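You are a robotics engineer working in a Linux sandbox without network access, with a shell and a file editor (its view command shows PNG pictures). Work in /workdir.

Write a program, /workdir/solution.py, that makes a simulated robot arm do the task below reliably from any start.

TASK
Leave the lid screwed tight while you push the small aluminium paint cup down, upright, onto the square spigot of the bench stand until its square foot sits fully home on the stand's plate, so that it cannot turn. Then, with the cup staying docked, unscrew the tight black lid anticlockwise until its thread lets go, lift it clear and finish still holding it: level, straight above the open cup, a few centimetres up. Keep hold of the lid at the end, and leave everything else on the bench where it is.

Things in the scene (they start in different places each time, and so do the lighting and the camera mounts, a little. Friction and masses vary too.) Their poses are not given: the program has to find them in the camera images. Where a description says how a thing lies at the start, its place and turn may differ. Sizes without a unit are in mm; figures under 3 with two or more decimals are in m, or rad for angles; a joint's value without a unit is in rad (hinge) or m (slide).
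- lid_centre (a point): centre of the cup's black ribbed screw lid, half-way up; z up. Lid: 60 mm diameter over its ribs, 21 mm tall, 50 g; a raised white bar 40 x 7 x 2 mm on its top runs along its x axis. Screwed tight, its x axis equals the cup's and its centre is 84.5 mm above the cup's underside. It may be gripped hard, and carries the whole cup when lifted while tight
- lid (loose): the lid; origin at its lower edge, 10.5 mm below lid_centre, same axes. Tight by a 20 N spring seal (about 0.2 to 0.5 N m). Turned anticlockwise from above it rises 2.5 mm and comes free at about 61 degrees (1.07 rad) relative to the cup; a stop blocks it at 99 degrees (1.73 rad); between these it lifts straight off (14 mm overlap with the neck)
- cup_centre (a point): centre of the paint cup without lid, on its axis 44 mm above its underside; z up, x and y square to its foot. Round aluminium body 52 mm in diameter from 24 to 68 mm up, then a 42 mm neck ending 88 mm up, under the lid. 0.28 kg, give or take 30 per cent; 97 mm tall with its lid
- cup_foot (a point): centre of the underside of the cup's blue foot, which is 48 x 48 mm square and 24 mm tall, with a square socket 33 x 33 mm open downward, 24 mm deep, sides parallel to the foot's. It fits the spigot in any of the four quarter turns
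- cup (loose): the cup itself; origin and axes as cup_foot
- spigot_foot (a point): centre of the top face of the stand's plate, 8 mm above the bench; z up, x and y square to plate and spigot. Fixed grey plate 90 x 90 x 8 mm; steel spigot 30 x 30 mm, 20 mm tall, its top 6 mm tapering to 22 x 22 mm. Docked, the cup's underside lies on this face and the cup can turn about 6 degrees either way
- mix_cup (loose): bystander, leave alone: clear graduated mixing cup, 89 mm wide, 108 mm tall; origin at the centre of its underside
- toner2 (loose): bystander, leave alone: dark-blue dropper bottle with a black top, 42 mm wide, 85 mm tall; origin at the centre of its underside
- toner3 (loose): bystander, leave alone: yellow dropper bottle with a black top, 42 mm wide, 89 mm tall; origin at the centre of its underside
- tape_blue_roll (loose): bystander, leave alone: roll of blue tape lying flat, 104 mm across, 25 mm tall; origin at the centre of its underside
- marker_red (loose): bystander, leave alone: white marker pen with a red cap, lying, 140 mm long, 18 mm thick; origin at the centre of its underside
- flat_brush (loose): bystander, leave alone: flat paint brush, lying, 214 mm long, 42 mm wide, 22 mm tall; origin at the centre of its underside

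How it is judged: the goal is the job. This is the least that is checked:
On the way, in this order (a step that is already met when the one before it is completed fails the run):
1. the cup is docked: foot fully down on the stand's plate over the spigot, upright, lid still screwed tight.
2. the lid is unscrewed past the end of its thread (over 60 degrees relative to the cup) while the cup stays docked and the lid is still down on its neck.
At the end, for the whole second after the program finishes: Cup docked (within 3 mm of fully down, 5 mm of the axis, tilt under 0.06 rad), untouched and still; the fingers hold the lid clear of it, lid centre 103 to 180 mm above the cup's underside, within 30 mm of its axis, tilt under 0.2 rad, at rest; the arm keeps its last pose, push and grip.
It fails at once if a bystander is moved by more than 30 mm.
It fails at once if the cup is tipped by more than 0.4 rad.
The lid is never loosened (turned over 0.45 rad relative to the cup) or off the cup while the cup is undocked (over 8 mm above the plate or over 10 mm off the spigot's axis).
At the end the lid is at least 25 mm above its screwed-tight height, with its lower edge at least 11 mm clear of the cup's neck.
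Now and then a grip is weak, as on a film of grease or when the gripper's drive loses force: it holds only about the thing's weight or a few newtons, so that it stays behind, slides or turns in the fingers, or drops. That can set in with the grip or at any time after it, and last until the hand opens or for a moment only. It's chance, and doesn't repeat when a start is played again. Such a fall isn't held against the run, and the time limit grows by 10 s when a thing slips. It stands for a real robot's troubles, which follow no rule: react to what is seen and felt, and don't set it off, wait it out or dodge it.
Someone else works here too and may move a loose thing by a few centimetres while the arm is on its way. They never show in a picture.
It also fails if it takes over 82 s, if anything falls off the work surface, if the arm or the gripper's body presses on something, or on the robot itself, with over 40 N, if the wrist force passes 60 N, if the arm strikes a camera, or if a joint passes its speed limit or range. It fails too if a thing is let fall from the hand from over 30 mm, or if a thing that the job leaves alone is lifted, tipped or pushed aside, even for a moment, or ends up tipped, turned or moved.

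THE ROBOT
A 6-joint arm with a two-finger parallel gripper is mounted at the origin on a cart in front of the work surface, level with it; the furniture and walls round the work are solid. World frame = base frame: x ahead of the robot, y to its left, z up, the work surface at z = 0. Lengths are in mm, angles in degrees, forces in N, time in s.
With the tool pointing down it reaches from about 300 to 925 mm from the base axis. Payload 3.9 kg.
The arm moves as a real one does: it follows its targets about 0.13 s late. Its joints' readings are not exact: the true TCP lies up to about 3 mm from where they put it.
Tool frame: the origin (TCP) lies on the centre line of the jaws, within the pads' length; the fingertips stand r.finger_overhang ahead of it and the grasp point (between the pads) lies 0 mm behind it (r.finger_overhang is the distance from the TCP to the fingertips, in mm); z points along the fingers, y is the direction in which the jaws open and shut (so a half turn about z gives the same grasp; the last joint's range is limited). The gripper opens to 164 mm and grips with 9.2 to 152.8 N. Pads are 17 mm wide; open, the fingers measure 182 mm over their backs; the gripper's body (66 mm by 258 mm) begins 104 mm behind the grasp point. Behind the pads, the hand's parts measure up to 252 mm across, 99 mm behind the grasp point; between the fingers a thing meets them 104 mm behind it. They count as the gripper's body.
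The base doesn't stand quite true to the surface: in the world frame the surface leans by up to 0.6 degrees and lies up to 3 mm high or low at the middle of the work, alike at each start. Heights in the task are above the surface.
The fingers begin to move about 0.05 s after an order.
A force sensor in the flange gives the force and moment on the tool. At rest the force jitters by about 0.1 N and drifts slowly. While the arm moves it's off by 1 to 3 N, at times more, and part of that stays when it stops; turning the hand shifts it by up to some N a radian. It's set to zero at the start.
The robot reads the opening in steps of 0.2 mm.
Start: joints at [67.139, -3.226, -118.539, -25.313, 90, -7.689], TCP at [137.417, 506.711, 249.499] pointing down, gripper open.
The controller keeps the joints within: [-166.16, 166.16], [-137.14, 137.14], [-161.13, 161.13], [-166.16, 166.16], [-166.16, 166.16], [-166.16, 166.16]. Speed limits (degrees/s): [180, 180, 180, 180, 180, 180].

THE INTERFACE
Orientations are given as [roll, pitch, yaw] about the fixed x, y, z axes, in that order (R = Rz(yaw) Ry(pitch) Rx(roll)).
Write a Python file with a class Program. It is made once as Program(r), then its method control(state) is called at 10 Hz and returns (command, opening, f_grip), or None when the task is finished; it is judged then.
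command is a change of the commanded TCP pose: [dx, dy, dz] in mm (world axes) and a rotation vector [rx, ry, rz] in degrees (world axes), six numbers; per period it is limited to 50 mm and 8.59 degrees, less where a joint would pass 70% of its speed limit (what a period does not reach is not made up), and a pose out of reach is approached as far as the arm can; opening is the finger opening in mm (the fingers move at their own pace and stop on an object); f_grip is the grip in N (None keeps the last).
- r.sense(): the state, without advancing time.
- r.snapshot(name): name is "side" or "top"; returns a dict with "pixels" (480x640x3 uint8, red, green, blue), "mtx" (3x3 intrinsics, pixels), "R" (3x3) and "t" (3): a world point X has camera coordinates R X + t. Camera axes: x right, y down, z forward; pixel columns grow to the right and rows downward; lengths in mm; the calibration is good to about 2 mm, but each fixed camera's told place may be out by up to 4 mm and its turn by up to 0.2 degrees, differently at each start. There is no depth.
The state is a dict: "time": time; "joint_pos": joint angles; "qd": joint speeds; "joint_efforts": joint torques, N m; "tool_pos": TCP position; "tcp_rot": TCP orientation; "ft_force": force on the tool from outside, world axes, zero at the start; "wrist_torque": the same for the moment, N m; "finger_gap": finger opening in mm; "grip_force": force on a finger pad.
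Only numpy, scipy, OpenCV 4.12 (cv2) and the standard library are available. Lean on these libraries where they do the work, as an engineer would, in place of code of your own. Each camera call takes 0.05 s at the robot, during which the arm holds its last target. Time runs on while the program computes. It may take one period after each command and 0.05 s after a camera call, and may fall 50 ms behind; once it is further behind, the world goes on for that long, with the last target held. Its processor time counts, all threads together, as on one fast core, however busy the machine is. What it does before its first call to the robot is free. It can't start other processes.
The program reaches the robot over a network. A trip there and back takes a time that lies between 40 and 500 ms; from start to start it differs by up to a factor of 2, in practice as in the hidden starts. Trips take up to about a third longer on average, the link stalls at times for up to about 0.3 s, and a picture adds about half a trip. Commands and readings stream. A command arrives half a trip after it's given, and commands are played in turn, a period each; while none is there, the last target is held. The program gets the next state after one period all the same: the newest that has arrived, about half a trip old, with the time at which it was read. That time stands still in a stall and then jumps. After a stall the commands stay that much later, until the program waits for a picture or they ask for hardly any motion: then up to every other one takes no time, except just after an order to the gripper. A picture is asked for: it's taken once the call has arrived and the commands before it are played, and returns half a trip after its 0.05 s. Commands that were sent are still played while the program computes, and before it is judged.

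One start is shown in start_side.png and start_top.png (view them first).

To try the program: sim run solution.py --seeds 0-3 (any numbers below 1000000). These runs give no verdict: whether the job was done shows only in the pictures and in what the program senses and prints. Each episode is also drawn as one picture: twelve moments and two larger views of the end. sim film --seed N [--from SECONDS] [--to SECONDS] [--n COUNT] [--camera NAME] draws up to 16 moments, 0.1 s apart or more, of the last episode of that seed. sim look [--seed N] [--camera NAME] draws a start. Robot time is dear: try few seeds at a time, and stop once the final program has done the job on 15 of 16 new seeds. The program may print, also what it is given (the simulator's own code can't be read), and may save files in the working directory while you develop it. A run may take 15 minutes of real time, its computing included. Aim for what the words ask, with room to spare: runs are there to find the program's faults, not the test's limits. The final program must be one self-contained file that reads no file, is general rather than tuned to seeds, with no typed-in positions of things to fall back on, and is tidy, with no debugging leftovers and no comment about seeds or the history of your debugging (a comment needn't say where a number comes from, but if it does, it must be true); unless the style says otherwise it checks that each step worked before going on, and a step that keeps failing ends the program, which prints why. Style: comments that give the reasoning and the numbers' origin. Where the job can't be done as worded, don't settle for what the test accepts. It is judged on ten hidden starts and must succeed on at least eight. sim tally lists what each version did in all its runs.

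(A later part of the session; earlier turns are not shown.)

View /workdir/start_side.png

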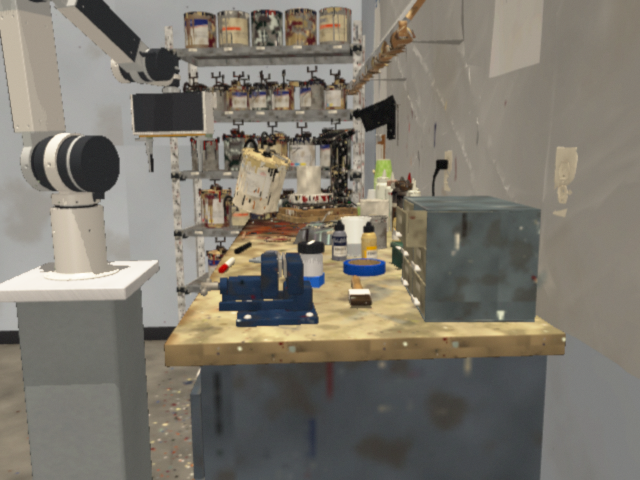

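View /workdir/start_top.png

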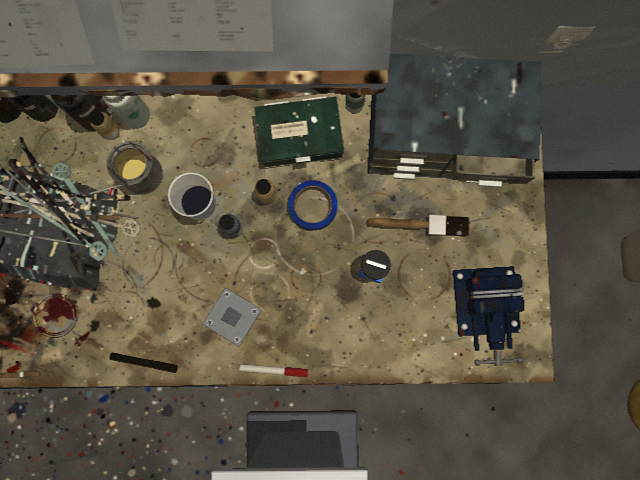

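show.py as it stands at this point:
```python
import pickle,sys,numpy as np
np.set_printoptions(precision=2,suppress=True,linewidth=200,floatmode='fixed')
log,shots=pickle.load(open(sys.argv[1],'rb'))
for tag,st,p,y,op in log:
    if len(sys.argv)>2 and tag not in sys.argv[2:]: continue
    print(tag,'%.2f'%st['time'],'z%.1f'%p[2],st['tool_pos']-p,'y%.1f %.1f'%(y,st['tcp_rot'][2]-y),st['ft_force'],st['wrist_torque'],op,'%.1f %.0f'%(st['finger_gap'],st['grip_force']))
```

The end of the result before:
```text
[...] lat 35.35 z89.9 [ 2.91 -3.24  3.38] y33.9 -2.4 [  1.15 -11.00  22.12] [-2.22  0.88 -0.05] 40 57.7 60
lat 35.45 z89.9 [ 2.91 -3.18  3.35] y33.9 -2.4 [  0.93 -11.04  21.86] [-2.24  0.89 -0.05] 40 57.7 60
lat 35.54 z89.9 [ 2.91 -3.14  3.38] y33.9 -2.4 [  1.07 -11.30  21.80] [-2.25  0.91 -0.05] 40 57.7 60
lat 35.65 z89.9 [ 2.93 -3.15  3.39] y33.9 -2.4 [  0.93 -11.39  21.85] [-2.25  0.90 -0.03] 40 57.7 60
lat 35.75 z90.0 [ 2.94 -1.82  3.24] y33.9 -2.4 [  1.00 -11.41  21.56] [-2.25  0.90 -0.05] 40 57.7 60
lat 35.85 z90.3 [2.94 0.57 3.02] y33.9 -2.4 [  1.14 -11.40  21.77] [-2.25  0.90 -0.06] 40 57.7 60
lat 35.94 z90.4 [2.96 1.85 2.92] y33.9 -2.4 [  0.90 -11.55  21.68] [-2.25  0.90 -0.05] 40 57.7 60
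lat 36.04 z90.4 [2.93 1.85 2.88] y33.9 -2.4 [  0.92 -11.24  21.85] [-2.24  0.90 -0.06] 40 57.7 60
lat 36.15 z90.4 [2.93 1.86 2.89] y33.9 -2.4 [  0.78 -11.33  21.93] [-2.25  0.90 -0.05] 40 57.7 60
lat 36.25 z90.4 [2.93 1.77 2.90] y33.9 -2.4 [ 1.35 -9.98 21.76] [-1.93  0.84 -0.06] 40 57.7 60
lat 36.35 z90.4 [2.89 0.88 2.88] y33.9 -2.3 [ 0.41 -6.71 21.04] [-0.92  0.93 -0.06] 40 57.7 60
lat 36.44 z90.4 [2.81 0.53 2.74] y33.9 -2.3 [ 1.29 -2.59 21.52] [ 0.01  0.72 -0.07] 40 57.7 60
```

```bash
cd /workdir; python show.py data/e1.pkl twist back off | awk 'NR%2'; python - <<'E'
import pickle,cv2,numpy as np
log,shots=pickle.load(open('data/e1.pkl','rb'))
L=[s['pixels'][...,::-1] for s in shots]
cv2.imwrite('r.png',np.vstack([np.hstack([L[2],L[3]]),np.hstack([L[4],L[5]]),np.hstack([L[6],L[7]])]))
for tag,st,p,y,op in log[:70:3]: print(st['time'],(st['tool_pos']-p).round(1),st['tcp_rot'].round(1),round(y,1),st['joint_pos'].round(),st['ft_force'].round(1))
E
```

View /workdir/r.png

View /workdir/pics/film_13_0.png

```text
twist 36.54 z90.4 [2.78 0.37 2.67] y35.9 -4.3 [ 1.59 -0.87 21.65] [ 0.39  0.61 -0.07] 40 57.7 60
twist 36.74 z90.4 [2.76 0.31 2.67] y39.9 -8.3 [ 1.71 -0.59 21.98] [ 0.46  0.60 -0.06] 40 57.7 60
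twist 36.92 z90.5 [2.75 0.32 2.58] y43.9 -12.3 [ 1.82 -0.73 22.07] [ 0.44  0.60 -0.07] 40 57.7 60
twist 37.13 z90.6 [2.67 0.21 2.34] y47.9 -14.0 [ 0.27 -2.84 22.46] [-0.07  1.04 -0.24] 40 57.7 60
twist 37.35 z90.8 [ 2.58 -0.03  2.15] y51.9 -13.7 [ 2.30 -2.07 22.67] [-0.03  0.41 -0.23] 40 57.7 60
twist 37.55 z91.0 [2.62 0.01 2.11] y55.9 -13.8 [ 2.70 -1.49 21.32] [ 0.10  0.27 -0.19] 40 57.7 60
twist 37.75 z91.1 [2.35 0.24 1.86] y59.9 -13.8 [-2.77  1.10 23.31] [ 0.73  1.70 -0.35] 40 57.7 60
twist 37.95 z91.3 [2.23 0.35 1.75] y63.9 -13.8 [-1.75  2.31 22.19] [ 0.76  1.31 -0.15] 40 57.7 60
twist 38.14 z91.5 [2.15 0.40 1.65] y67.9 -13.9 [-1.99  1.43 21.30] [ 0.60  1.14 -0.22] 40 57.7 60
twist 38.33 z91.6 [2.17 0.42 1.68] y71.9 -14.3 [ 0.10  2.59 21.03] [ 0.73  0.72 -0.25] 40 57.7 60
twist 38.55 z91.8 [2.08 0.41 1.61] y75.9 -13.8 [-0.23  1.61 20.12] [ 0.42  0.46 -0.26] 40 57.7 60
twist 38.75 z92.0 [2.10 0.40 1.64] y79.9 -13.8 [ 0.07  1.64 18.87] [ 0.36  0.38 -0.14] 40 57.7 60
twist 38.95 z92.1 [2.02 0.40 1.56] y83.9 -13.8 [-0.55  1.59 18.88] [ 0.20  0.44 -0.14] 40 57.7 60
twist 39.15 z92.3 [2.01 0.39 1.51] y87.9 -13.8 [-1.51  1.29 17.91] [ 0.07  0.40 -0.15] 40 57.7 60
twist 39.33 z92.4 [1.97 0.39 1.48] y91.9 -14.1 [-2.08  1.99 17.97] [ 0.21  0.38 -0.08] 40 57.7 60
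twist 39.55 z92.6 [1.93 0.42 1.43] y95.9 -13.8 [-1.87  1.60 16.60] [ 0.28  0.26 -0.15] 40 57.7 60
twist 39.73 z92.8 [1.88 0.42 1.37] y99.9 -14.3 [-1.81  1.14 16.59] [ 0.18  0.22 -0.13] 40 57.7 60
twist 39.94 z92.9 [1.82 0.46 1.40] y103.9 -13.9 [-2.25  1.57 15.45] [ 0.28  0.22 -0.14] 40 57.7 60
twist 40.13 z92.9 [1.79 0.44 1.53] y107.9 -14.1 [-3.39  1.33 15.22] [ 0.20  0.24 -0.11] 40 57.7 60
twist 40.34 z92.9 [1.77 0.48 1.67] y111.9 -13.9 [-3.45  0.52 14.87] [ 0.11  0.16 -0.13] 40 57.7 60
twist 40.54 z92.9 [1.66 0.47 1.61] y115.9 -13.9 [-4.42  0.22 15.01] [ 0.02  0.35 -0.13] 40 57.7 60
twist 40.74 z92.9 [1.70 0.49 1.70] y119.9 -13.9 [-5.04  0.33 15.02] [ 0.10  0.28 -0.17] 40 57.7 60
twist 40.95 z92.9 [1.65 0.47 1.64] y123.9 -13.8 [-6.18 -0.39 14.84] [ 0.00  0.38 -0.12] 40 57.7 60
twist 41.15 z92.9 [1.68 0.49 1.65] y125.9 -11.8 [-6.45 -0.16 15.09] [ 0.04  0.40 -0.20] 40 57.7 60
twist 41.35 z92.9 [1.67 0.49 1.64] y127.9 -9.8 [-6.23 -0.43 14.31] [ 0.03  0.37 -0.10] 40 57.7 60
twist 41.53 z92.9 [1.65 0.45 1.63] y129.9 -8.5 [-7.76 -0.98 14.93] [-0.03  0.55 -0.16] 40 57.7 60
twist 41.73 z92.9 [1.62 0.44 1.61] y131.9 -8.2 [-7.97 -0.81 15.04] [ 0.01  0.49 -0.09] 40 57.7 60
twist 41.94 z92.9 [1.66 0.41 1.64] y133.9 -8.1 [-7.05 -1.72 15.06] [ 0.02  0.35 -0.17] 40 57.7 60
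twist 42.15 z92.9 [1.65 0.42 1.63] y135.9 -8.0 [-8.00 -1.45 14.82] [-0.04  0.53 -0.11] 40 57.7 60
twist 42.35 z92.9 [1.62 0.42 1.62] y137.9 -8.0 [-8.37 -2.32 15.10] [-0.11  0.55 -0.16] 40 57.7 60
twist 42.55 z92.9 [1.68 0.43 1.67] y139.9 -8.0 [-8.01 -1.58 15.59] [ 0.07  0.35 -0.15] 40 57.7 60
twist 42.75 z92.9 [1.63 0.46 1.62] y141.9 -8.0 [-8.17 -1.39 14.79] [ 0.09  0.37 -0.09] 40 57.7 60
twist 42.93 z92.9 [1.63 0.44 1.61] y143.9 -8.2 [-8.36 -1.79 15.04] [ 0.02  0.34 -0.13] 40 57.7 60
twist 43.15 z92.9 [1.55 0.42 1.57] y145.9 -8.1 [-11.33  -2.17  16.80] [ 0.02  1.23 -0.41] 40 57.7 60
twist 43.35 z92.9 [1.45 0.43 1.52] y146.9 -7.1 [-13.66  -1.66  17.78] [ 0.05  1.74 -0.95] 40 57.7 60
twist 43.52 z92.9 [1.46 0.40 1.53] y146.9 -5.5 [-14.00  -1.11  18.01] [ 0.40  1.73 -1.49] 40 57.7 60
twist 43.75 z92.9 [1.43 0.37 1.52] y146.9 -3.4 [-14.89  -0.12  18.35] [ 0.65  1.79 -2.18] 40 57.7 60
twist 43.88 z92.9 [1.44 0.41 1.50] y146.9 -2.8 [-13.79  -0.69  17.95] [ 0.65  1.72 -2.24] 40 57.7 60
back 44.14 z92.9 [1.69 1.04 1.62] y141.7 2.7 [-8.77  0.69 16.35] [ 1.04  0.40 -1.19] 40 57.7 60
back 44.35 z92.9 [1.73 1.03 1.65] y126.9 17.5 [-8.83  0.47 16.07] [ 1.06  0.41 -1.19] 40 57.7 60
back 44.55 z92.9 [1.73 1.01 1.62] y126.9 17.4 [-8.51  0.23 15.90] [ 1.01  0.35 -0.93] 40 57.7 60
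back 44.75 z92.9 [1.85 0.47 1.79] y126.9 8.3 [-8.58 -2.26 13.46] [-0.08  0.35  0.06] 40 57.7 60
off 44.95 z93.6 [1.81 0.33 1.02] y126.9 -0.2 [-6.61 -1.52 14.01] [-0.12  0.26  0.08] 40 57.7 60
off 45.13 z98.9 [ 1.84  0.33 -4.26] y126.9 -1.1 [-6.92 -2.16 14.41] [-0.13  0.27  0.10] 40 57.7 60
off 45.35 z107.7 [  1.81   0.34 -13.07] y126.9 -1.1 [-6.96 -2.20 14.14] [-0.15  0.26  0.09] 40 57.7 60
off 45.55 z118.0 [  1.36   0.45 -22.03] y126.9 -1.2 [-4.57 -2.92  6.85] [-0.33 -0.40  0.03] 40 57.7 60
off 45.73 z127.7 [ -0.69   0.89 -28.28] y126.9 -1.2 [-6.63 -1.44 -1.34] [-0.09  0.06 -0.01] 40 57.7 60
off 45.95 z135.0 [ -0.18   0.67 -25.22] y126.9 -1.2 [-6.91 -1.80 -1.46] [-0.04  0.23 -0.00] 40 57.7 60
off 46.14 z137.9 [  0.06   0.45 -18.02] y126.9 -1.2 [-7.07 -1.51 -0.67] [-0.07  0.22 -0.01] 40 57.7 60
off 46.34 z137.9 [ 0.14  0.40 -8.57] y126.9 -1.3 [-7.43 -1.48 -1.43] [-0.07  0.23 -0.01] 40 57.7 60
off 46.54 z137.9 [ 0.21  0.37 -1.87] y126.9 -1.3 [-7.27 -1.50 -0.68] [-0.09  0.23 -0.01] 40 57.7 60
off 46.75 z137.9 [0.16 0.37 0.43] y126.9 -1.3 [-6.80 -1.73 -0.97] [-0.08  0.22 -0.01] 40 57.7 60
off 46.92 z137.9 [0.09 0.40 0.49] y126.9 -1.3 [-6.92 -1.76 -0.82] [-0.07  0.22 -0.00] 40 57.7 60
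0.0 [-1.7  2.2  0.3] [-1.80e+02  1.00e-01  7.48e+01] 74.3 [  67.   -3. -119.  -25.   90.   -8.] [0. 0. 0.]
0.675 [-25.1  31.2   4.6] [-1.80e+02  1.00e-01  7.48e+01] 67.7 [  67.   -3. -119.  -25.   90.   -8.] [-0.   0.   0.2]
0.9833 [-63.9  79.8  12.1] [-1.80e+02  1.00e-01  7.36e+01] 55.4 [  66.   -4. -119.  -25.   90.   -7.] [-1.   1.2 -0.3]
1.275 [-94.7 118.7  18.2] [180.    0.   67.1] 40.1 [  63.   -6. -122.  -26.   90.   -4.] [-0.2  0.7  0.3]
1.5667 [-108.   135.8   20.9] [180.    0.   55.2] 24.3 [  55.  -11. -127.  -26.   90.   -0.] [ 1.5 -0.2 -0.1]
1.8917 [-97.5 122.9  18.9] [-180.    -0.    38.6] 10.7 [  43.  -15. -132.  -27.   90.    5.] [ 5.2 -1.8  0.2]
2.1917 [-73.8  93.2  14.5] [-180.   -0.   23.] 1.9 [  32.  -16. -134.  -29.   90.    9.] [ 5.3 -4.3 -0.8]
2.4917 [-34.3  43.7   7.7] [-1.8e+02 -1.0e-01  9.8e+00] 0.0 [  22.  -15. -135.  -31.   90.   12.] [ 6.  -6.6 -0.9]
2.7917 [-13.    7.5  12.2] [180.    0.    1.7] 0.0 [  16.  -13. -135.  -32.   90.   14.] [ 7.3 -7.5 -0.5]
3.6417 [-39.9   0.4  70.6] [-180.   -0.    0.] 0.0 [  15.  -12. -135.  -33.   90.   15.] [ 6.6 -7.2 -0.4]
3.95 [-23.2   1.   47. ] [-1.799e+02 -2.000e-01 -1.000e-01] 0.0 [  14.   -7. -136.  -39.   90.   14.] [ 5.8 -7.1  1. ]
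4.7917 [-39.8   0.4   0.7] [-180.   -0.   -0.] 0.0 [  14.    2. -137.  -50.   90.   14.] [ 6.2 -7.6 -0.1]
5.1 [-34.2   0.3  -0. ] [180.   0.   0.] 0.0 [  13.    3. -137.  -50.   90.   13.] [ 3.2 -7.3 -0.6]
5.9667 [-75.8   0.4   0.6] [-180.   -0.    0.] 0.0 [  12.    7. -132.  -49.   90.   12.] [ 6.2 -7.8 -0.1]
6.25 [-82.4   0.5   0.5] [180.   0.   0.] 0.0 [  12.    8. -131.  -49.   90.   12.] [ 1.9 -7.4 -0. ]
7.6583 [ 0.1  0.3 12.4] [180.   0.  -0.] 0.0 [  11.   17. -119.  -45.   90.   11.] [ 6.2 -6.7 -0.3]
7.95 [ 0.1  0.3 42.5] [180.   0.  -0.] 0.0 [  11.   17. -119.  -45.   90.   11.] [ 5.9 -6.9  0.3]
8.2417 [ 0.7  0.4 29.9] [-180.   -0.   -0.] 0.0 [  11.   19. -120.  -48.   90.   11.] [ 6.4 -7.5  1. ]
8.5583 [0.  0.3 3. ] [180.   0.  -0.] 0.0 [  11.   22. -121.  -53.   90.   11.] [ 6.6 -7.1 -0.3]
8.85 [0.3 0.4 0.8] [-180.   -0.   -0.] 0.0 [  11.   22. -121.  -53.   90.   11.] [ 6.6 -7.4  0.1]
9.1583 [0.2 0.3 0.6] [-180.   -0.   -0.] 0.0 [  11.   22. -121.  -53.   90.   11.] [ 6.5 -7.4  0.2]
9.4417 [0.1 0.4 0.6] [-180.   -0.   -0.] 0.0 [  11.   22. -121.  -53.   90.   11.] [ 6.2 -7.1  0.6]
9.75 [0.2 0.3 0.6] [-180.   -0.   -0.] 0.0 [  11.   22. -121.  -53.   90.   11.] [ 6.1 -7.4  0.3]
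10.0417 [0.2 0.4 0.6] [-180.   -0.   -0.] 0.0 [  11.   22. -121.  -53.   90.   11.] [ 6.1 -7.2  0.5]
```

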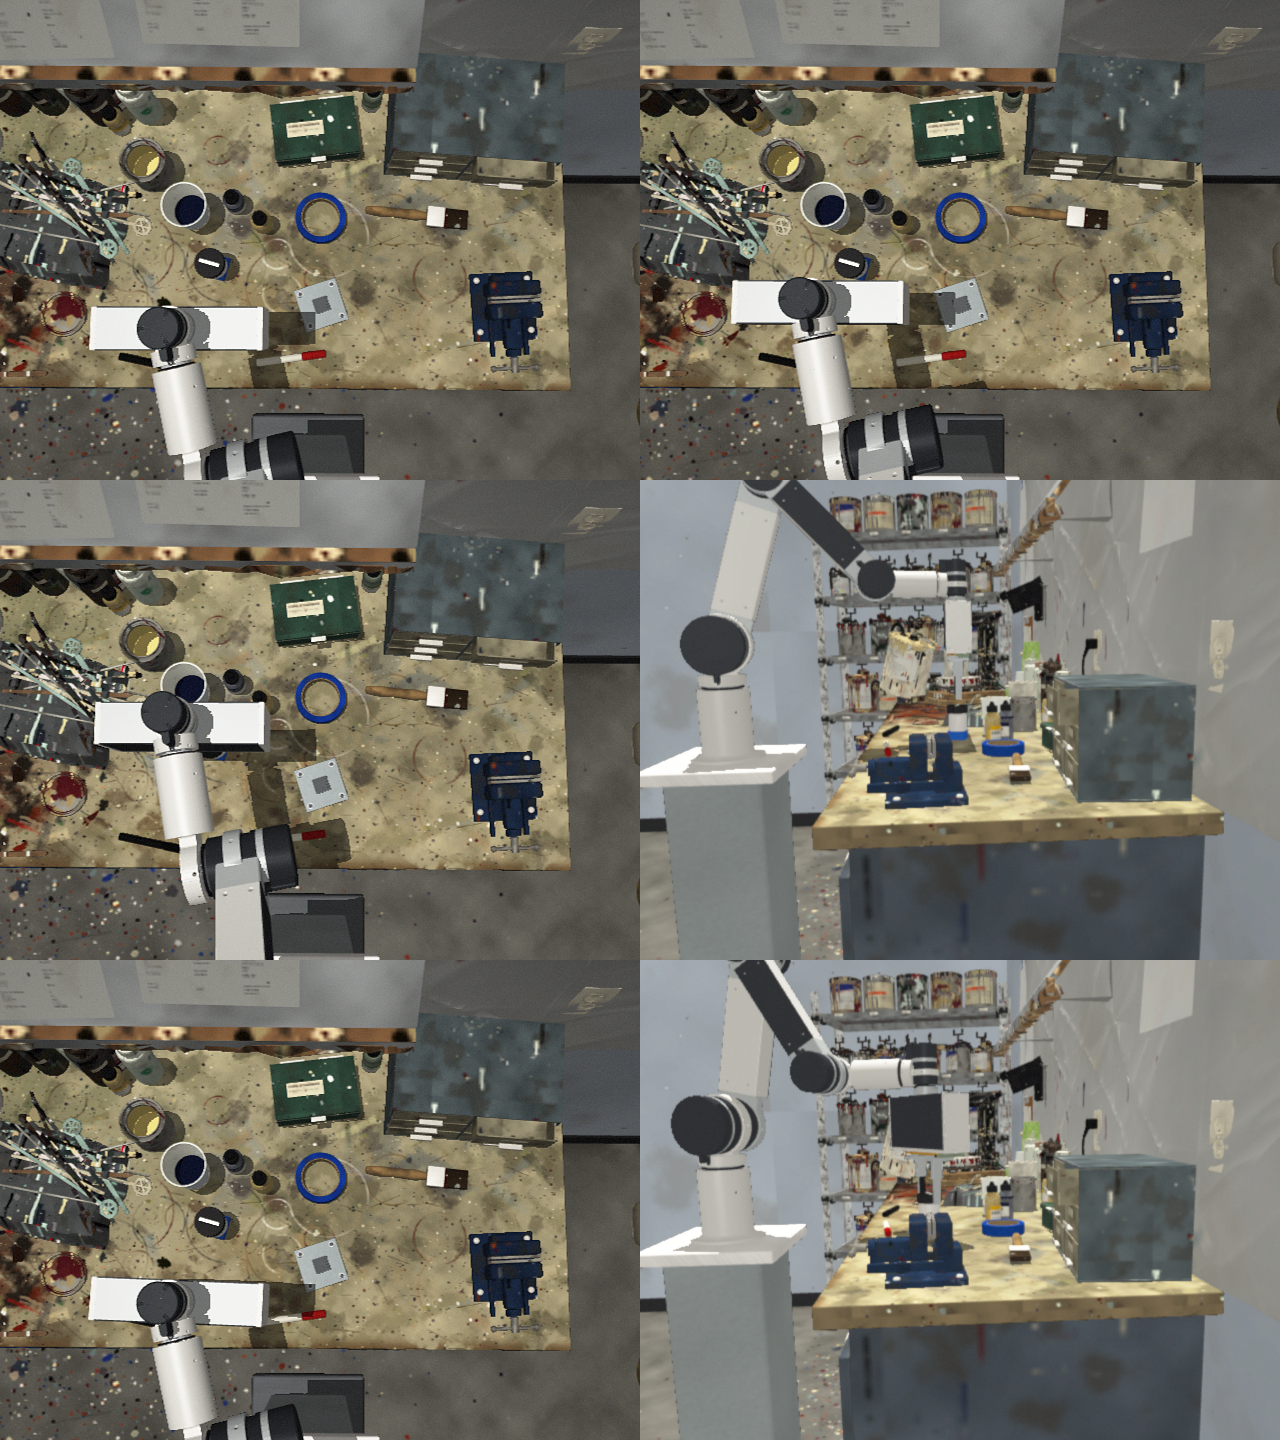

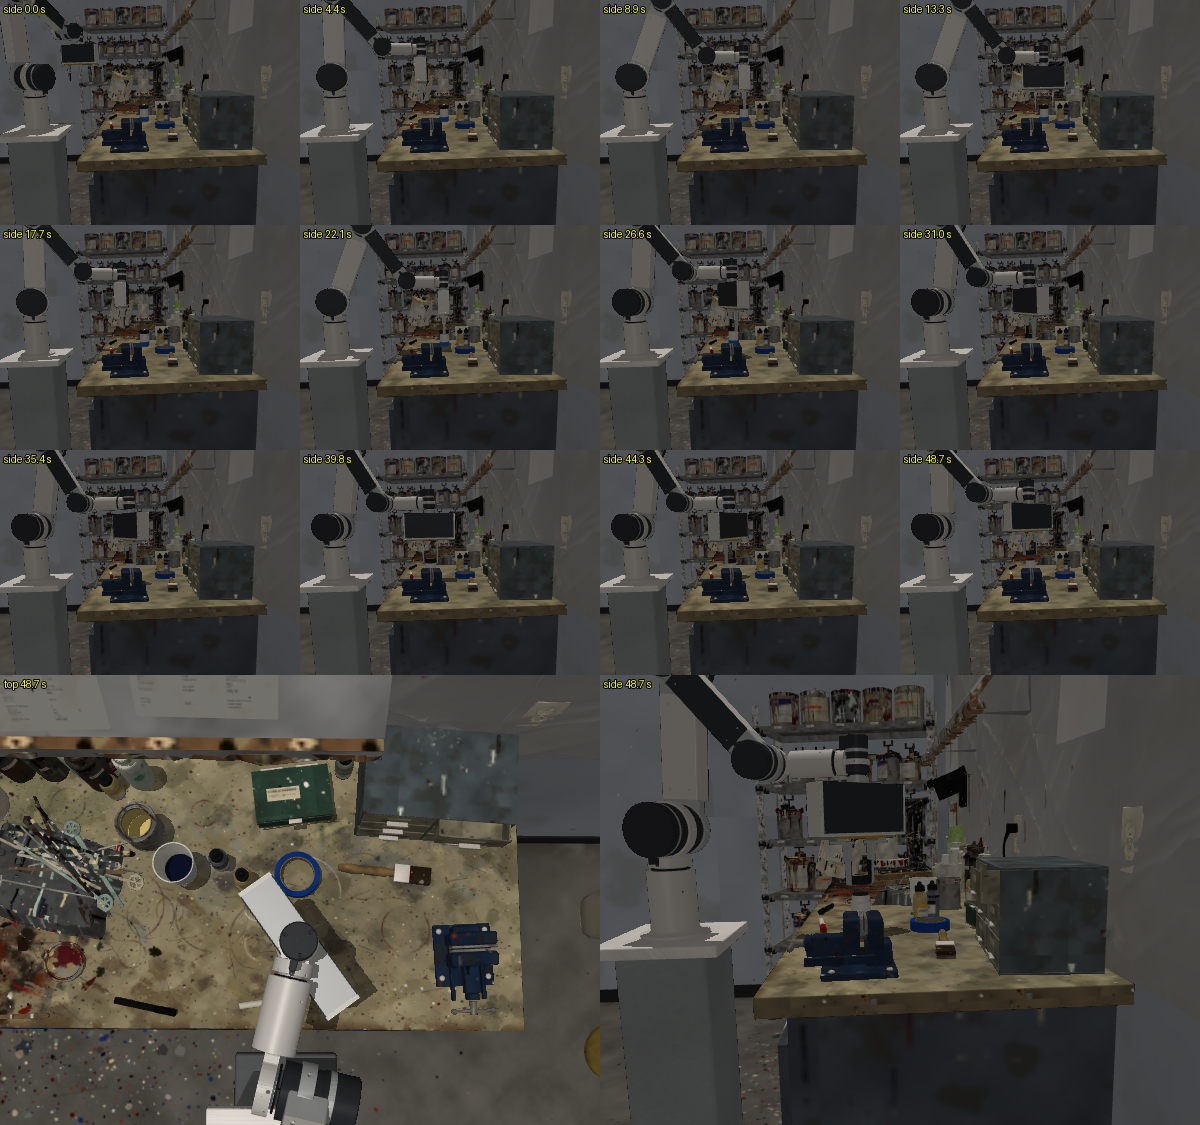

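```bash
cd /workdir; cat > solution.py <<'E'
"""Dock the paint cup on its stand, unscrew the lid and hold it above the cup.

1. The top camera finds the stand and the lid. (The vice often hides both from
   the side camera.)
2. Two pinches at right angles centre the cup under the hand. Seeing where it
   then stands gives the offset between camera and arm, which can be larger than
   the spigot's taper forgives.
3. The cup is carried low by its lid and pressed home. It counts as docked when it
   rests at the plate's height and refuses to turn in the tightening direction.
4. The lid is turned until its end stop is felt, which a slipping grip cannot
   fake, turned back to the middle of its free range and lifted.

Each step is a generator that yields one command per control period. A step whose
check fails raises Retry: the hand lets go, looks again and goes on from what it
sees. Units are mm, degrees, N and N m.
"""
import cv2
import numpy as np
from scipy.optimize import least_squares
from scipy.spatial import KDTree
from scipy.special import expit

cv2.setNumThreads(1)

# ---- From the task description ----
PERIOD = 0.1
LID_R = 30.0
LID_MID = 84.5                 # centre of the tight lid above the cup's underside
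BAR_TOP = 97.0                 # top of the lid's white bar above the cup's underside
PLATE_TOP = 8.0
SPIGOT_TOP = 28.0              # above the bench
LID_FREE, LID_STOP = 61.0, 99.0
THREAD_RISE = 2.5
CUP_PLAY = 6.0                 # the docked cup turns this far either way
MIN_REACH = 310.0              # the arm reaches in to about 300

# ---- Vision ----
# The bench between its front edge and the furniture is searched on a map whose
# cells are about one pixel of the top camera.
MAP_X, MAP_Y, CELL = (300.0, 800.0), (-400.0, 420.0), 2.0

# ---- Heights of the TCP ----
GRIP_Z = LID_MID - 2           # the pads span the rim even if the heights are 6 out
TRAVEL_Z = 138.0               # fingertips 19 above the tallest bystander (108)
CARRY_LIFT = SPIGOT_TOP + 18   # clears the spigot even if the lid has slid a little
FINAL_LIFT = 48.0              # lid centre 135 above the cup's underside (103 to 180 asked)
HEIGHT_DOUBT = 8.0             # bench height, bench lean and arm error together

# ---- Gripper ----
OPEN = 84.0                    # 12 clear of the lid each side, yet slim among the bystanders
SHUT = 50.0                    # the lid stops the fingers at a measured 57 to 59
HELD_GAP = 54.0
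PINCH_N, GRIP_N = 25.0, 60.0   # 60 N held over 2 N m when tried; the seal needs up to 0.5

# ---- Contact ----
# Readings lag commands by up to a second, so a force threshold alone stops too
# late. Guarded moves also limit how far the command leads the last reading. The
# arm was measured at 7 to 10 N/mm downward, 3 N/mm sideways and 0.35 N m/degree.
LEAD_MM, LEAD_DEG = 3.5, 4.0
STIFF_Z = 8.0
TOUCH_N, SEAT_N = 5.0, 8.0
LOCKED_NM = 0.3                # friction under the seated foot gives about 0.1
STOP_NM = 0.85                 # well over the seal's 0.5
ATTEMPTS = 4


class Retry(Exception):
    """A step's check failed; the hand may let go and try again."""


class GiveUp(Exception):
    """The job cannot be finished."""


def rot2(deg):
    c, s = np.cos(np.radians(deg)), np.sin(np.radians(deg))
    return np.array([[c, -s], [s, c]])


def wrap(deg, period):
    """The equivalent of an angle that is nearest to zero."""
    return (deg + period / 2) % period - period / 2


def bearing(xy):
    return np.degrees(np.arctan2(xy[1], xy[0]))


def distance(a, b):
    return np.linalg.norm(a[:2] - b[:2])


def soft_box(p, half_x, half_y, blur):
    return expit((half_x - abs(p[..., 0])) / blur) * expit((half_y - abs(p[..., 1])) / blur)


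class TopView:
    """One picture from the top camera, read on level planes of known height."""

    def __init__(self, shot):
        rgb = np.asarray(shot["pixels"], np.float32)
        self.K, self.R, self.t = (np.asarray(shot[k], float) for k in ("mtx", "R", "t"))
        self.eye = -self.R.T @ self.t
        self.grey = cv2.cvtColor(rgb, cv2.COLOR_RGB2GRAY)
        # Blue against red tells grey metal from the tan bench, in light or shade.
        # It is clipped at neutral so that really blue things do not stand out more.
        red, blue = rgb[..., 0], rgb[..., 2]
        self.metal = np.minimum((blue - red) / (blue + red + 20), 0.03)

    def homography(self, z):
        return self.K @ np.column_stack([self.R[:, 0], self.R[:, 1], self.R[:, 2] * z + self.t])

    def map(self, image, z):
        """The image laid on the plane at height z; columns run along x, rows along y."""
        cells = np.array([[CELL, 0, MAP_X[0]], [0, CELL, MAP_Y[0]], [0, 0, 1]])
        size = int(np.ptp(MAP_X) / CELL), int(np.ptp(MAP_Y) / CELL)
        return cv2.warpPerspective(image, self.homography(z) @ cells, size,
                                   flags=cv2.INTER_LINEAR | cv2.WARP_INVERSE_MAP)

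    def search(self, image, z, model, radius, angles):
        """The (x, y, yaw) at which a model correlates best with the map."""
        plane, half = self.map(image, z), int(radius / CELL)
        ticks = np.arange(-half, half + 1) * CELL
        grid = np.stack(np.meshgrid(ticks, ticks), axis=-1)
        found = []
        for yaw in angles:
            template = model(grid @ rot2(yaw)).astype(np.float32)
            _, score, _, at = cv2.minMaxLoc(cv2.matchTemplate(plane, template, cv2.TM_CCOEFF_NORMED))
            found.append((score, MAP_X[0] + CELL * (at[0] + half), MAP_Y[0] + CELL * (at[1] + half), yaw))
        return np.array(max(found)[1:])

    def refine(self, image, z, model, pose, keep):
        """Fit the model to the raw pixels that `keep` picks: correlation, (x, y, yaw)."""
        H = self.homography(z)
        u, v = cv2.perspectiveTransform(pose[None, None, :2], H)[0, 0].astype(int)
        rows, cols = image.shape
        uv = np.mgrid[max(u - 45, 0):min(u + 46, cols), max(v - 45, 0):min(v + 46, rows)].reshape(2, -1).T
        xy = cv2.perspectiveTransform(uv[None].astype(float), np.linalg.inv(H))[0]
        used = keep((xy - pose[:2]) @ rot2(pose[2]))
        xy, seen = xy[used], image[uv[used, 1], uv[used, 0]].astype(float)
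        seen = (seen - seen.mean()) / (seen.std() + 1e-9)

        def shape(q):
            return model((xy - q[:2]) @ rot2(q[2]))

        first = np.append(pose, np.polyfit(shape(pose), seen, 1))
        fit = least_squares(lambda q: q[3] * shape(q) + q[4] - seen, first,
                            loss="soft_l1", f_scale=0.3, max_nfev=20, xtol=1e-5).x
        return np.corrcoef(shape(fit), seen)[0, 1], fit[:3]

    def lid(self, z):
        """(x, y, yaw) of the lid's 40 x 7 white bar, taken to lie at height z, or None."""
        def bar(p):
            return soft_box(p, 20, 3.5, 0.6)

        def bar_on_black_disc(p):
            return bar(p) + 0.4 * expit(np.linalg.norm(p, axis=-1) - LID_R)

        pose = self.search(self.grey, z, bar_on_black_disc, 26, range(0, 180, 10))
        match, pose = self.refine(self.grey, z, bar, pose,
                                  lambda p: np.linalg.norm(p, axis=1) < LID_R - 4)
        return pose if match > 0.9 else None    # a lid in full view scores 0.97 or more

    def stand(self):
        """(x, y, yaw) of the stand's 90 x 90 grey plate, or None."""
        def plate(p):
            return soft_box(p, 45, 45, 0.7)

        z = 0.75 * PLATE_TOP    # the outline is the top face's and a little of the sides
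        pose = self.search(self.metal, z, plate, 64, range(0, 90, 10))
        match, pose = self.refine(self.metal, z, plate, pose,
                                  lambda p: abs(abs(p).max(axis=1) - 45) < 9)
        return pose if match > 0.8 else None    # the plate scores about 0.97

    def dark_spots(self):
        """Places (x, y) that may be tall: the bottles' black tops, the mixing cup's paint."""
        plane = self.map(self.grey, 80.0)
        dark = (plane < 0.35 * np.median(plane)).astype(np.uint8)
        dark = cv2.morphologyEx(dark, cv2.MORPH_OPEN, np.ones((6, 6), np.uint8))
        return np.argwhere(dark)[:, ::-1] * CELL + [MAP_X[0], MAP_Y[0]]


def sideways_bow(start, end, obstacles):
    """How far (x, y) the middle of a carry should swing out to keep off the obstacles."""
    if len(obstacles) == 0:
        return np.zeros(2)
    # Cup and fingers reach 38 from their axis, a bystander 15 beyond its dark
    # part, and someone may have moved it by 40.
    room = 38 + 15 + 40
    tree, side = KDTree(obstacles), rot2(bearing(end - start) + 90)[:, 0]
    s = np.linspace(0, 1, 30)[:, None]

    def cost(swing):
        path = start + s * (end - start) + 4 * s * (1 - s) * swing * side
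        if np.linalg.norm(path, axis=1).min() < MIN_REACH:
            return np.inf
        return np.mean(np.maximum(room - tree.query(path)[0], 0) ** 2) + 0.5 * abs(swing)

    return min(range(-120, 121, 20), key=cost) * side


class Program:
    def __init__(self, r):
        self.r = r
        self.state = r.sense()
        self.pos = np.array(self.state["tool_pos"], float)   # commanded pose, summed up
        self.yaw = float(self.state["tcp_rot"][2])
        self.opening, self.grip = OPEN, PINCH_N
        self.holding = False
        self.offset = np.zeros(2)    # arm coordinates minus camera coordinates
        self.eye = self.stand = self.obstacles = self.home = None
        self.carry_fz = None         # vertical force reading with the cup hanging in the hand
        self.steps = self.job()

    def control(self, state):
        self.state = state
        try:
            return next(self.steps), self.opening, self.grip
        except StopIteration:
            self.say("done: cup docked, lid held above it")
        except GiveUp as why:
            self.say(f"giving up: {why}")
        return None

    def say(self, text):
        print(f"{self.state['time']:5.1f} s  {text}")

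    # ---- Readings ----

    @property
    def force(self):
        return np.array(self.state["ft_force"], float)

    @property
    def twist(self):
        return float(self.state["wrist_torque"][2])

    @property
    def height(self):
        return float(self.state["tool_pos"][2])

    @property
    def yaw_lead(self):
        return wrap(self.yaw - self.state["tcp_rot"][2], 360)

    @property
    def firm(self):
        return self.state["finger_gap"] > HELD_GAP and self.state["grip_force"] > 0.6 * self.grip

    # ---- Motion ----

    def tick(self, shift=(0, 0, 0), turn=0.0):
        """One control period. Fingers that close past the lid's width have lost it."""
        self.pos = self.pos + shift
        self.yaw += turn
        yield [*map(float, shift), 0.0, 0.0, float(turn)]
        if self.holding and self.state["finger_gap"] < HELD_GAP:
            self.holding = False
            raise Retry("the lid slipped out of the fingers")

    def pause(self, periods):
        for _ in range(periods):
            yield from self.tick()

    def move(self, xy=None, z=None, yaw=None, speed=300.0, spin=75.0, bow=(0.0, 0.0)):
        """A smooth move; `speed` and `spin` are peak rates, within the per-period limits."""
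        start, start_yaw = self.pos.copy(), self.yaw
        shift = np.append(start[:2] if xy is None else xy[:2], start[2] if z is None else z) - start
        turn = 0.0 if yaw is None else yaw - start_yaw
        bow = np.append(bow, 0.0)
        length = np.hypot(np.linalg.norm(shift), 2 * np.linalg.norm(bow))
        periods = max(3, int(np.ceil(1.5 * max(length / speed, abs(turn) / spin) / PERIOD)))
        for u in np.linspace(0, 1, periods + 1)[1:]:
            s = u * u * (3 - 2 * u)    # its peak rate is 1.5 times the mean
            yield from self.tick(start + s * shift + 4 * s * (1 - s) * bow - self.pos,
                                 start_yaw + s * turn - self.yaw)

    def settle(self, tolerance=1.2):
        """Wait until the readings show the commanded pose; say whether they did."""
        for _ in range(20):
            if np.linalg.norm(self.state["tool_pos"] - self.pos) < tolerance and abs(self.yaw_lead) < 0.7:
                return True
            yield from self.tick()
        return False

    def arrive(self):
        """End a move in free space, making up what the controller may have cut from it."""
        if not (yield from self.settle()):
            goal, goal_yaw = self.pos, self.yaw
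            self.pos, self.yaw = np.array(self.state["tool_pos"], float), self.yaw - self.yaw_lead
            yield from self.move(goal, goal[2], goal_yaw, speed=100.0)
            yield from self.settle()

    def mean_force(self, periods=3):
        """The sensor's offset changes with the pose, so each contact gets a fresh zero."""
        samples = []
        for _ in range(periods):
            yield from self.tick()
            samples.append(self.force)
        return np.mean(samples, axis=0)

    def lower(self, floor, zero, limit, comply=False):
        """Guarded descent to `floor`; say whether a force over `limit` stopped it."""
        for _ in range(200):
            push = self.force - zero
            if push[2] > limit:
                return True
            if self.height < floor + 1.0:
                break
            drop = np.clip(self.pos[2] - max(floor, self.height - LEAD_MM), 0.0, 1.2)
            # Give way to side forces above the sensor's noise, slowly because of the delay.
            give = 0.02 * (push[:2] - np.clip(push[:2], -1.5, 1.5)) * comply
            yield from self.tick((*give, -drop))
        return False

    def turn_until(self, end, zero, limit, lead=LEAD_DEG):
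        """Guarded turn to the yaw `end`; say whether a moment over `limit` stopped it."""
        way = np.sign(end - self.yaw)
        for _ in range(250):
            if way * (zero - self.twist) > limit:
                return True
            if way * (end - self.yaw + self.yaw_lead) < 0.5:
                break
            room = min(way * (end - self.yaw), lead - way * self.yaw_lead)
            yield from self.tick(turn=way * np.clip(room, 0.0, lead / 3))
        return False

    # ---- Gripper ----

    def close(self, force):
        self.opening, self.grip = SHUT, force
        for _ in range(20):
            yield from self.tick()
            if self.firm:
                yield from self.pause(2)    # the cup is still being pushed upright
                self.holding = True
                return
            if self.state["finger_gap"] < HELD_GAP:
                raise Retry("the fingers missed the lid")
        raise Retry("the grip did not build up its force")

    def release(self):
        self.holding, self.opening = False, OPEN
        yield from self.pause(3)    # the fingers part at a measured 140 mm/s

    def reach_for(self, xy, z, yaw):
        """Put the open fingers round the lid, feeling for it in case it has been moved."""
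        yield from self.move(xy, TRAVEL_Z, yaw)
        tips_on_lid = z - GRIP_Z + BAR_TOP + self.r.finger_overhang
        yield from self.move(z=tips_on_lid + HEIGHT_DOUBT, speed=150.0)
        yield from self.arrive()
        zero = yield from self.mean_force(2)
        if (yield from self.lower(tips_on_lid - HEIGHT_DOUBT, zero, TOUCH_N)):
            raise Retry("a finger came down on something")
        yield from self.move(z=z, speed=80.0)

    # ---- Looking ----

    def survey(self):
        """Find the stand, the cup and what lies in the way, with the arm still aside."""
        for _ in range(ATTEMPTS):
            view = TopView(self.r.snapshot("top"))
            self.stand, lid = view.stand(), view.lid(BAR_TOP)
            if self.stand is not None and lid is not None:
                spots = view.dark_spots()
                others = [np.linalg.norm(spots - p[:2], axis=1) > 50 for p in (lid, self.stand)]
                self.eye, self.obstacles = view.eye, spots[others[0] & others[1]]
                return lid
            yield from self.tick()
        raise GiveUp("the stand or the cup is not in the top picture")

    def look(self, near):
        """Let go, draw back just enough to uncover the place `near`, and find the lid.

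        Returns its (x, y, yaw) in arm coordinates and the height the cup stands at.
        """
        if self.opening != OPEN:
            yield from self.release()
        if self.pos[2] < TRAVEL_Z - 1:
            yield from self.move(z=TRAVEL_Z, speed=200.0)
        radius, angle = np.linalg.norm(near[:2]), bearing(near)
        # The lid's radius and half the wrist make 70; the wrist's top, 400 above
        # the lid, also cuts into a line of sight that leans towards the base.
        lean = (radius - self.eye[:2] @ near[:2] / radius) / self.eye[2]
        back = 85 + 400 * max(lean, 0.0)
        aside = -30 * np.sign(angle)    # last resort: swing the whole arm out of the way
        for extra, swing in ((0, 0), (70, 0), (70, aside)):
            xy = rot2(angle + swing)[:, 0] * max(radius - back - extra, MIN_REACH)
            yield from self.move(xy, TRAVEL_Z, angle + swing)
            yield from self.pause(1)
            view = TopView(self.r.snapshot("top"))
            lid = view.lid(BAR_TOP)
            if lid is None:
                continue
            # Within 75 of the stand's axis the cup's foot can be on the plate.
            base = PLATE_TOP if distance(lid, self.stand) < 75 else 0.0
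            lid[:2] += (view.eye[:2] - lid[:2]) * base / (view.eye[2] - BAR_TOP) + self.offset
            return lid, base
        raise GiveUp("the lid's top is not to be seen any more")

    # ---- The steps of the job ----

    @property
    def spigot(self):
        return self.stand[:2] + self.offset

    def calibrate(self, lid):
        """Centre the cup under the hand and learn the camera's offset from where it ends up."""
        lid, _ = yield from self.look(lid)
        for _ in range(ATTEMPTS):
            centre, centred = lid[:2].copy(), True
            try:
                yield from self.reach_for(centre, GRIP_Z, bearing(centre) - 90)
                yield from self.close(PINCH_N)
                yield from self.release()
                yield from self.move(yaw=bearing(centre))
                yield from self.close(PINCH_N)
            except Retry as why:
                self.say(f"centring: {why}")
                centred = False
            lid, _ = yield from self.look(centre)
            # Camera and arm errors add up to 12 at most; beyond that the cup was moved.
            if centred and distance(lid, centre) < 12:
                self.offset, self.home = centre - lid[:2], centre
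                self.say(f"cup centred; camera offset {self.offset.round(1)} mm")
                return np.append(centre, lid[2])
        raise GiveUp("the cup could not be centred under the hand")

    def lift_cup(self, empty):
        """Raise the cup a little, check by its weight that it came along, then lift it."""
        z = self.pos[2]
        yield from self.move(z=z + 5)
        yield from self.settle()
        weight = empty[2] - (yield from self.mean_force(2))[2]
        if weight < 1.3:    # cup and lid weigh 2.4 N at least
            yield from self.move(z=z)
            raise Retry("the cup stayed behind")
        yield from self.move(z=z + CARRY_LIFT, speed=120.0)

    def carry(self, xy, yaw):
        """Low and unhurried, so that a cup that drops lands on its foot."""
        bow = sideways_bow(self.pos[:2], xy, self.obstacles)
        yield from self.move(xy, yaw=yaw, speed=200.0, bow=bow)
        yield from self.arrive()

    def set_down(self, bench_z):
        """Put the held cup back where it was first found."""
        yield from self.move(z=bench_z + CARRY_LIFT, speed=120.0)
        yield from self.carry(self.home, self.yaw)
        zero = yield from self.mean_force(2)
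        yield from self.lower(bench_z - 2 * HEIGHT_DOUBT, zero, TOUCH_N)

    def seat(self, seated_z, zero):
        """Press the cup home. False if it stands on top of the spigot instead."""
        if not (yield from self.lower(seated_z - HEIGHT_DOUBT - 2, zero, SEAT_N, comply=True)):
            raise Retry("the fingers slid down the lid")
        # A cup caught on the taper stands at least 14 too high.
        low = self.height < seated_z + HEIGHT_DOUBT + 1
        # Clockwise, so that the test cannot loosen the lid.
        yaw, free_twist = self.yaw, self.twist
        yield from self.move(z=self.height - SEAT_N / STIFF_Z, yaw=yaw - CUP_PLAY / 2)
        locked = yield from self.turn_until(yaw - 3 * CUP_PLAY, free_twist, LOCKED_NM)
        if locked and low:
            return True
        if locked or low:    # either way it is on the spigot and safe to let go of
            yield from self.move(z=self.height + 1)
            raise Retry("the cup sits too high in the hand" if locked else "the lid turned in the fingers")
        yield from self.move(z=self.height + 6, yaw=yaw)
        return False

    def fetch_and_seat(self, lid, base):
        """Take the cup from where it stands and dock it."""
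        # Of the four fitting turns, the one that leaves the wrist most room to unscrew.
        def docking_yaw():
            middle = bearing(self.spigot) - 45
            return middle + wrap(self.yaw + self.stand[2] - lid[2] - middle, 90)

        misfit = wrap(self.stand[2] - lid[2], 90)
        on_spigot = distance(lid, self.spigot) < 6 and abs(misfit) < 20
        yaw = bearing(self.spigot) - 45 if on_spigot else bearing(lid)
        yield from self.reach_for(lid, GRIP_Z + base, yaw)
        yield from self.settle()
        zero = yield from self.mean_force(2)
        yield from self.close(GRIP_N)
        seated_z = GRIP_Z + PLATE_TOP
        if on_spigot:
            yield from self.move(yaw=yaw + misfit)
            yield from self.settle()
        else:
            yield from self.lift_cup(zero)
            if base > 0:
                yield from self.set_down(GRIP_Z)
                raise Retry("the cup leant on the stand and was put back on the bench")
            yield from self.carry(self.spigot, docking_yaw())
            zero = yield from self.mean_force()
            self.carry_fz = zero[2]
            yield from self.move(z=GRIP_Z + SPIGOT_TOP + HEIGHT_DOUBT, speed=60.0)
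        # The taper forgives 5.5 each way, so steps of 5 leave no gaps.
        for step in ((0, 0), (5, 0), (-5, 0), (0, 5), (0, -5)):
            if step != (0, 0):
                yield from self.move(self.spigot + rot2(self.stand[2]) @ step)
                yield from self.settle()
            if (yield from self.seat(seated_z, zero)):
                return
        yield from self.set_down(GRIP_Z)
        raise Retry("the socket did not find the spigot")

    def dock(self, lid):
        base = 0.0
        for _ in range(ATTEMPTS):
            try:
                yield from self.fetch_and_seat(lid, base)
                self.say("cup docked")
                return
            except Retry as why:
                self.say(f"docking: {why}")
            lid, base = yield from self.look(self.pos)
        raise GiveUp("the cup could not be docked")

    def unscrew(self, seated_z, from_tight):
        """Turn the lid to its stop, then back to the middle of its free range."""
        start = self.yaw
        # The docking test left the cup at the clockwise end of its play.
        to_stop = LID_STOP + 2 * CUP_PLAY
        if from_tight:
            # Ease off the wound-up wrist, rise with the thread, then run on to near the stop.
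            yield from self.move(z=seated_z, yaw=start + CUP_PLAY)
            yield from self.move(z=seated_z + THREAD_RISE, yaw=start + to_stop - 6, spin=45.0)
        raise NotImplementedError
E
```

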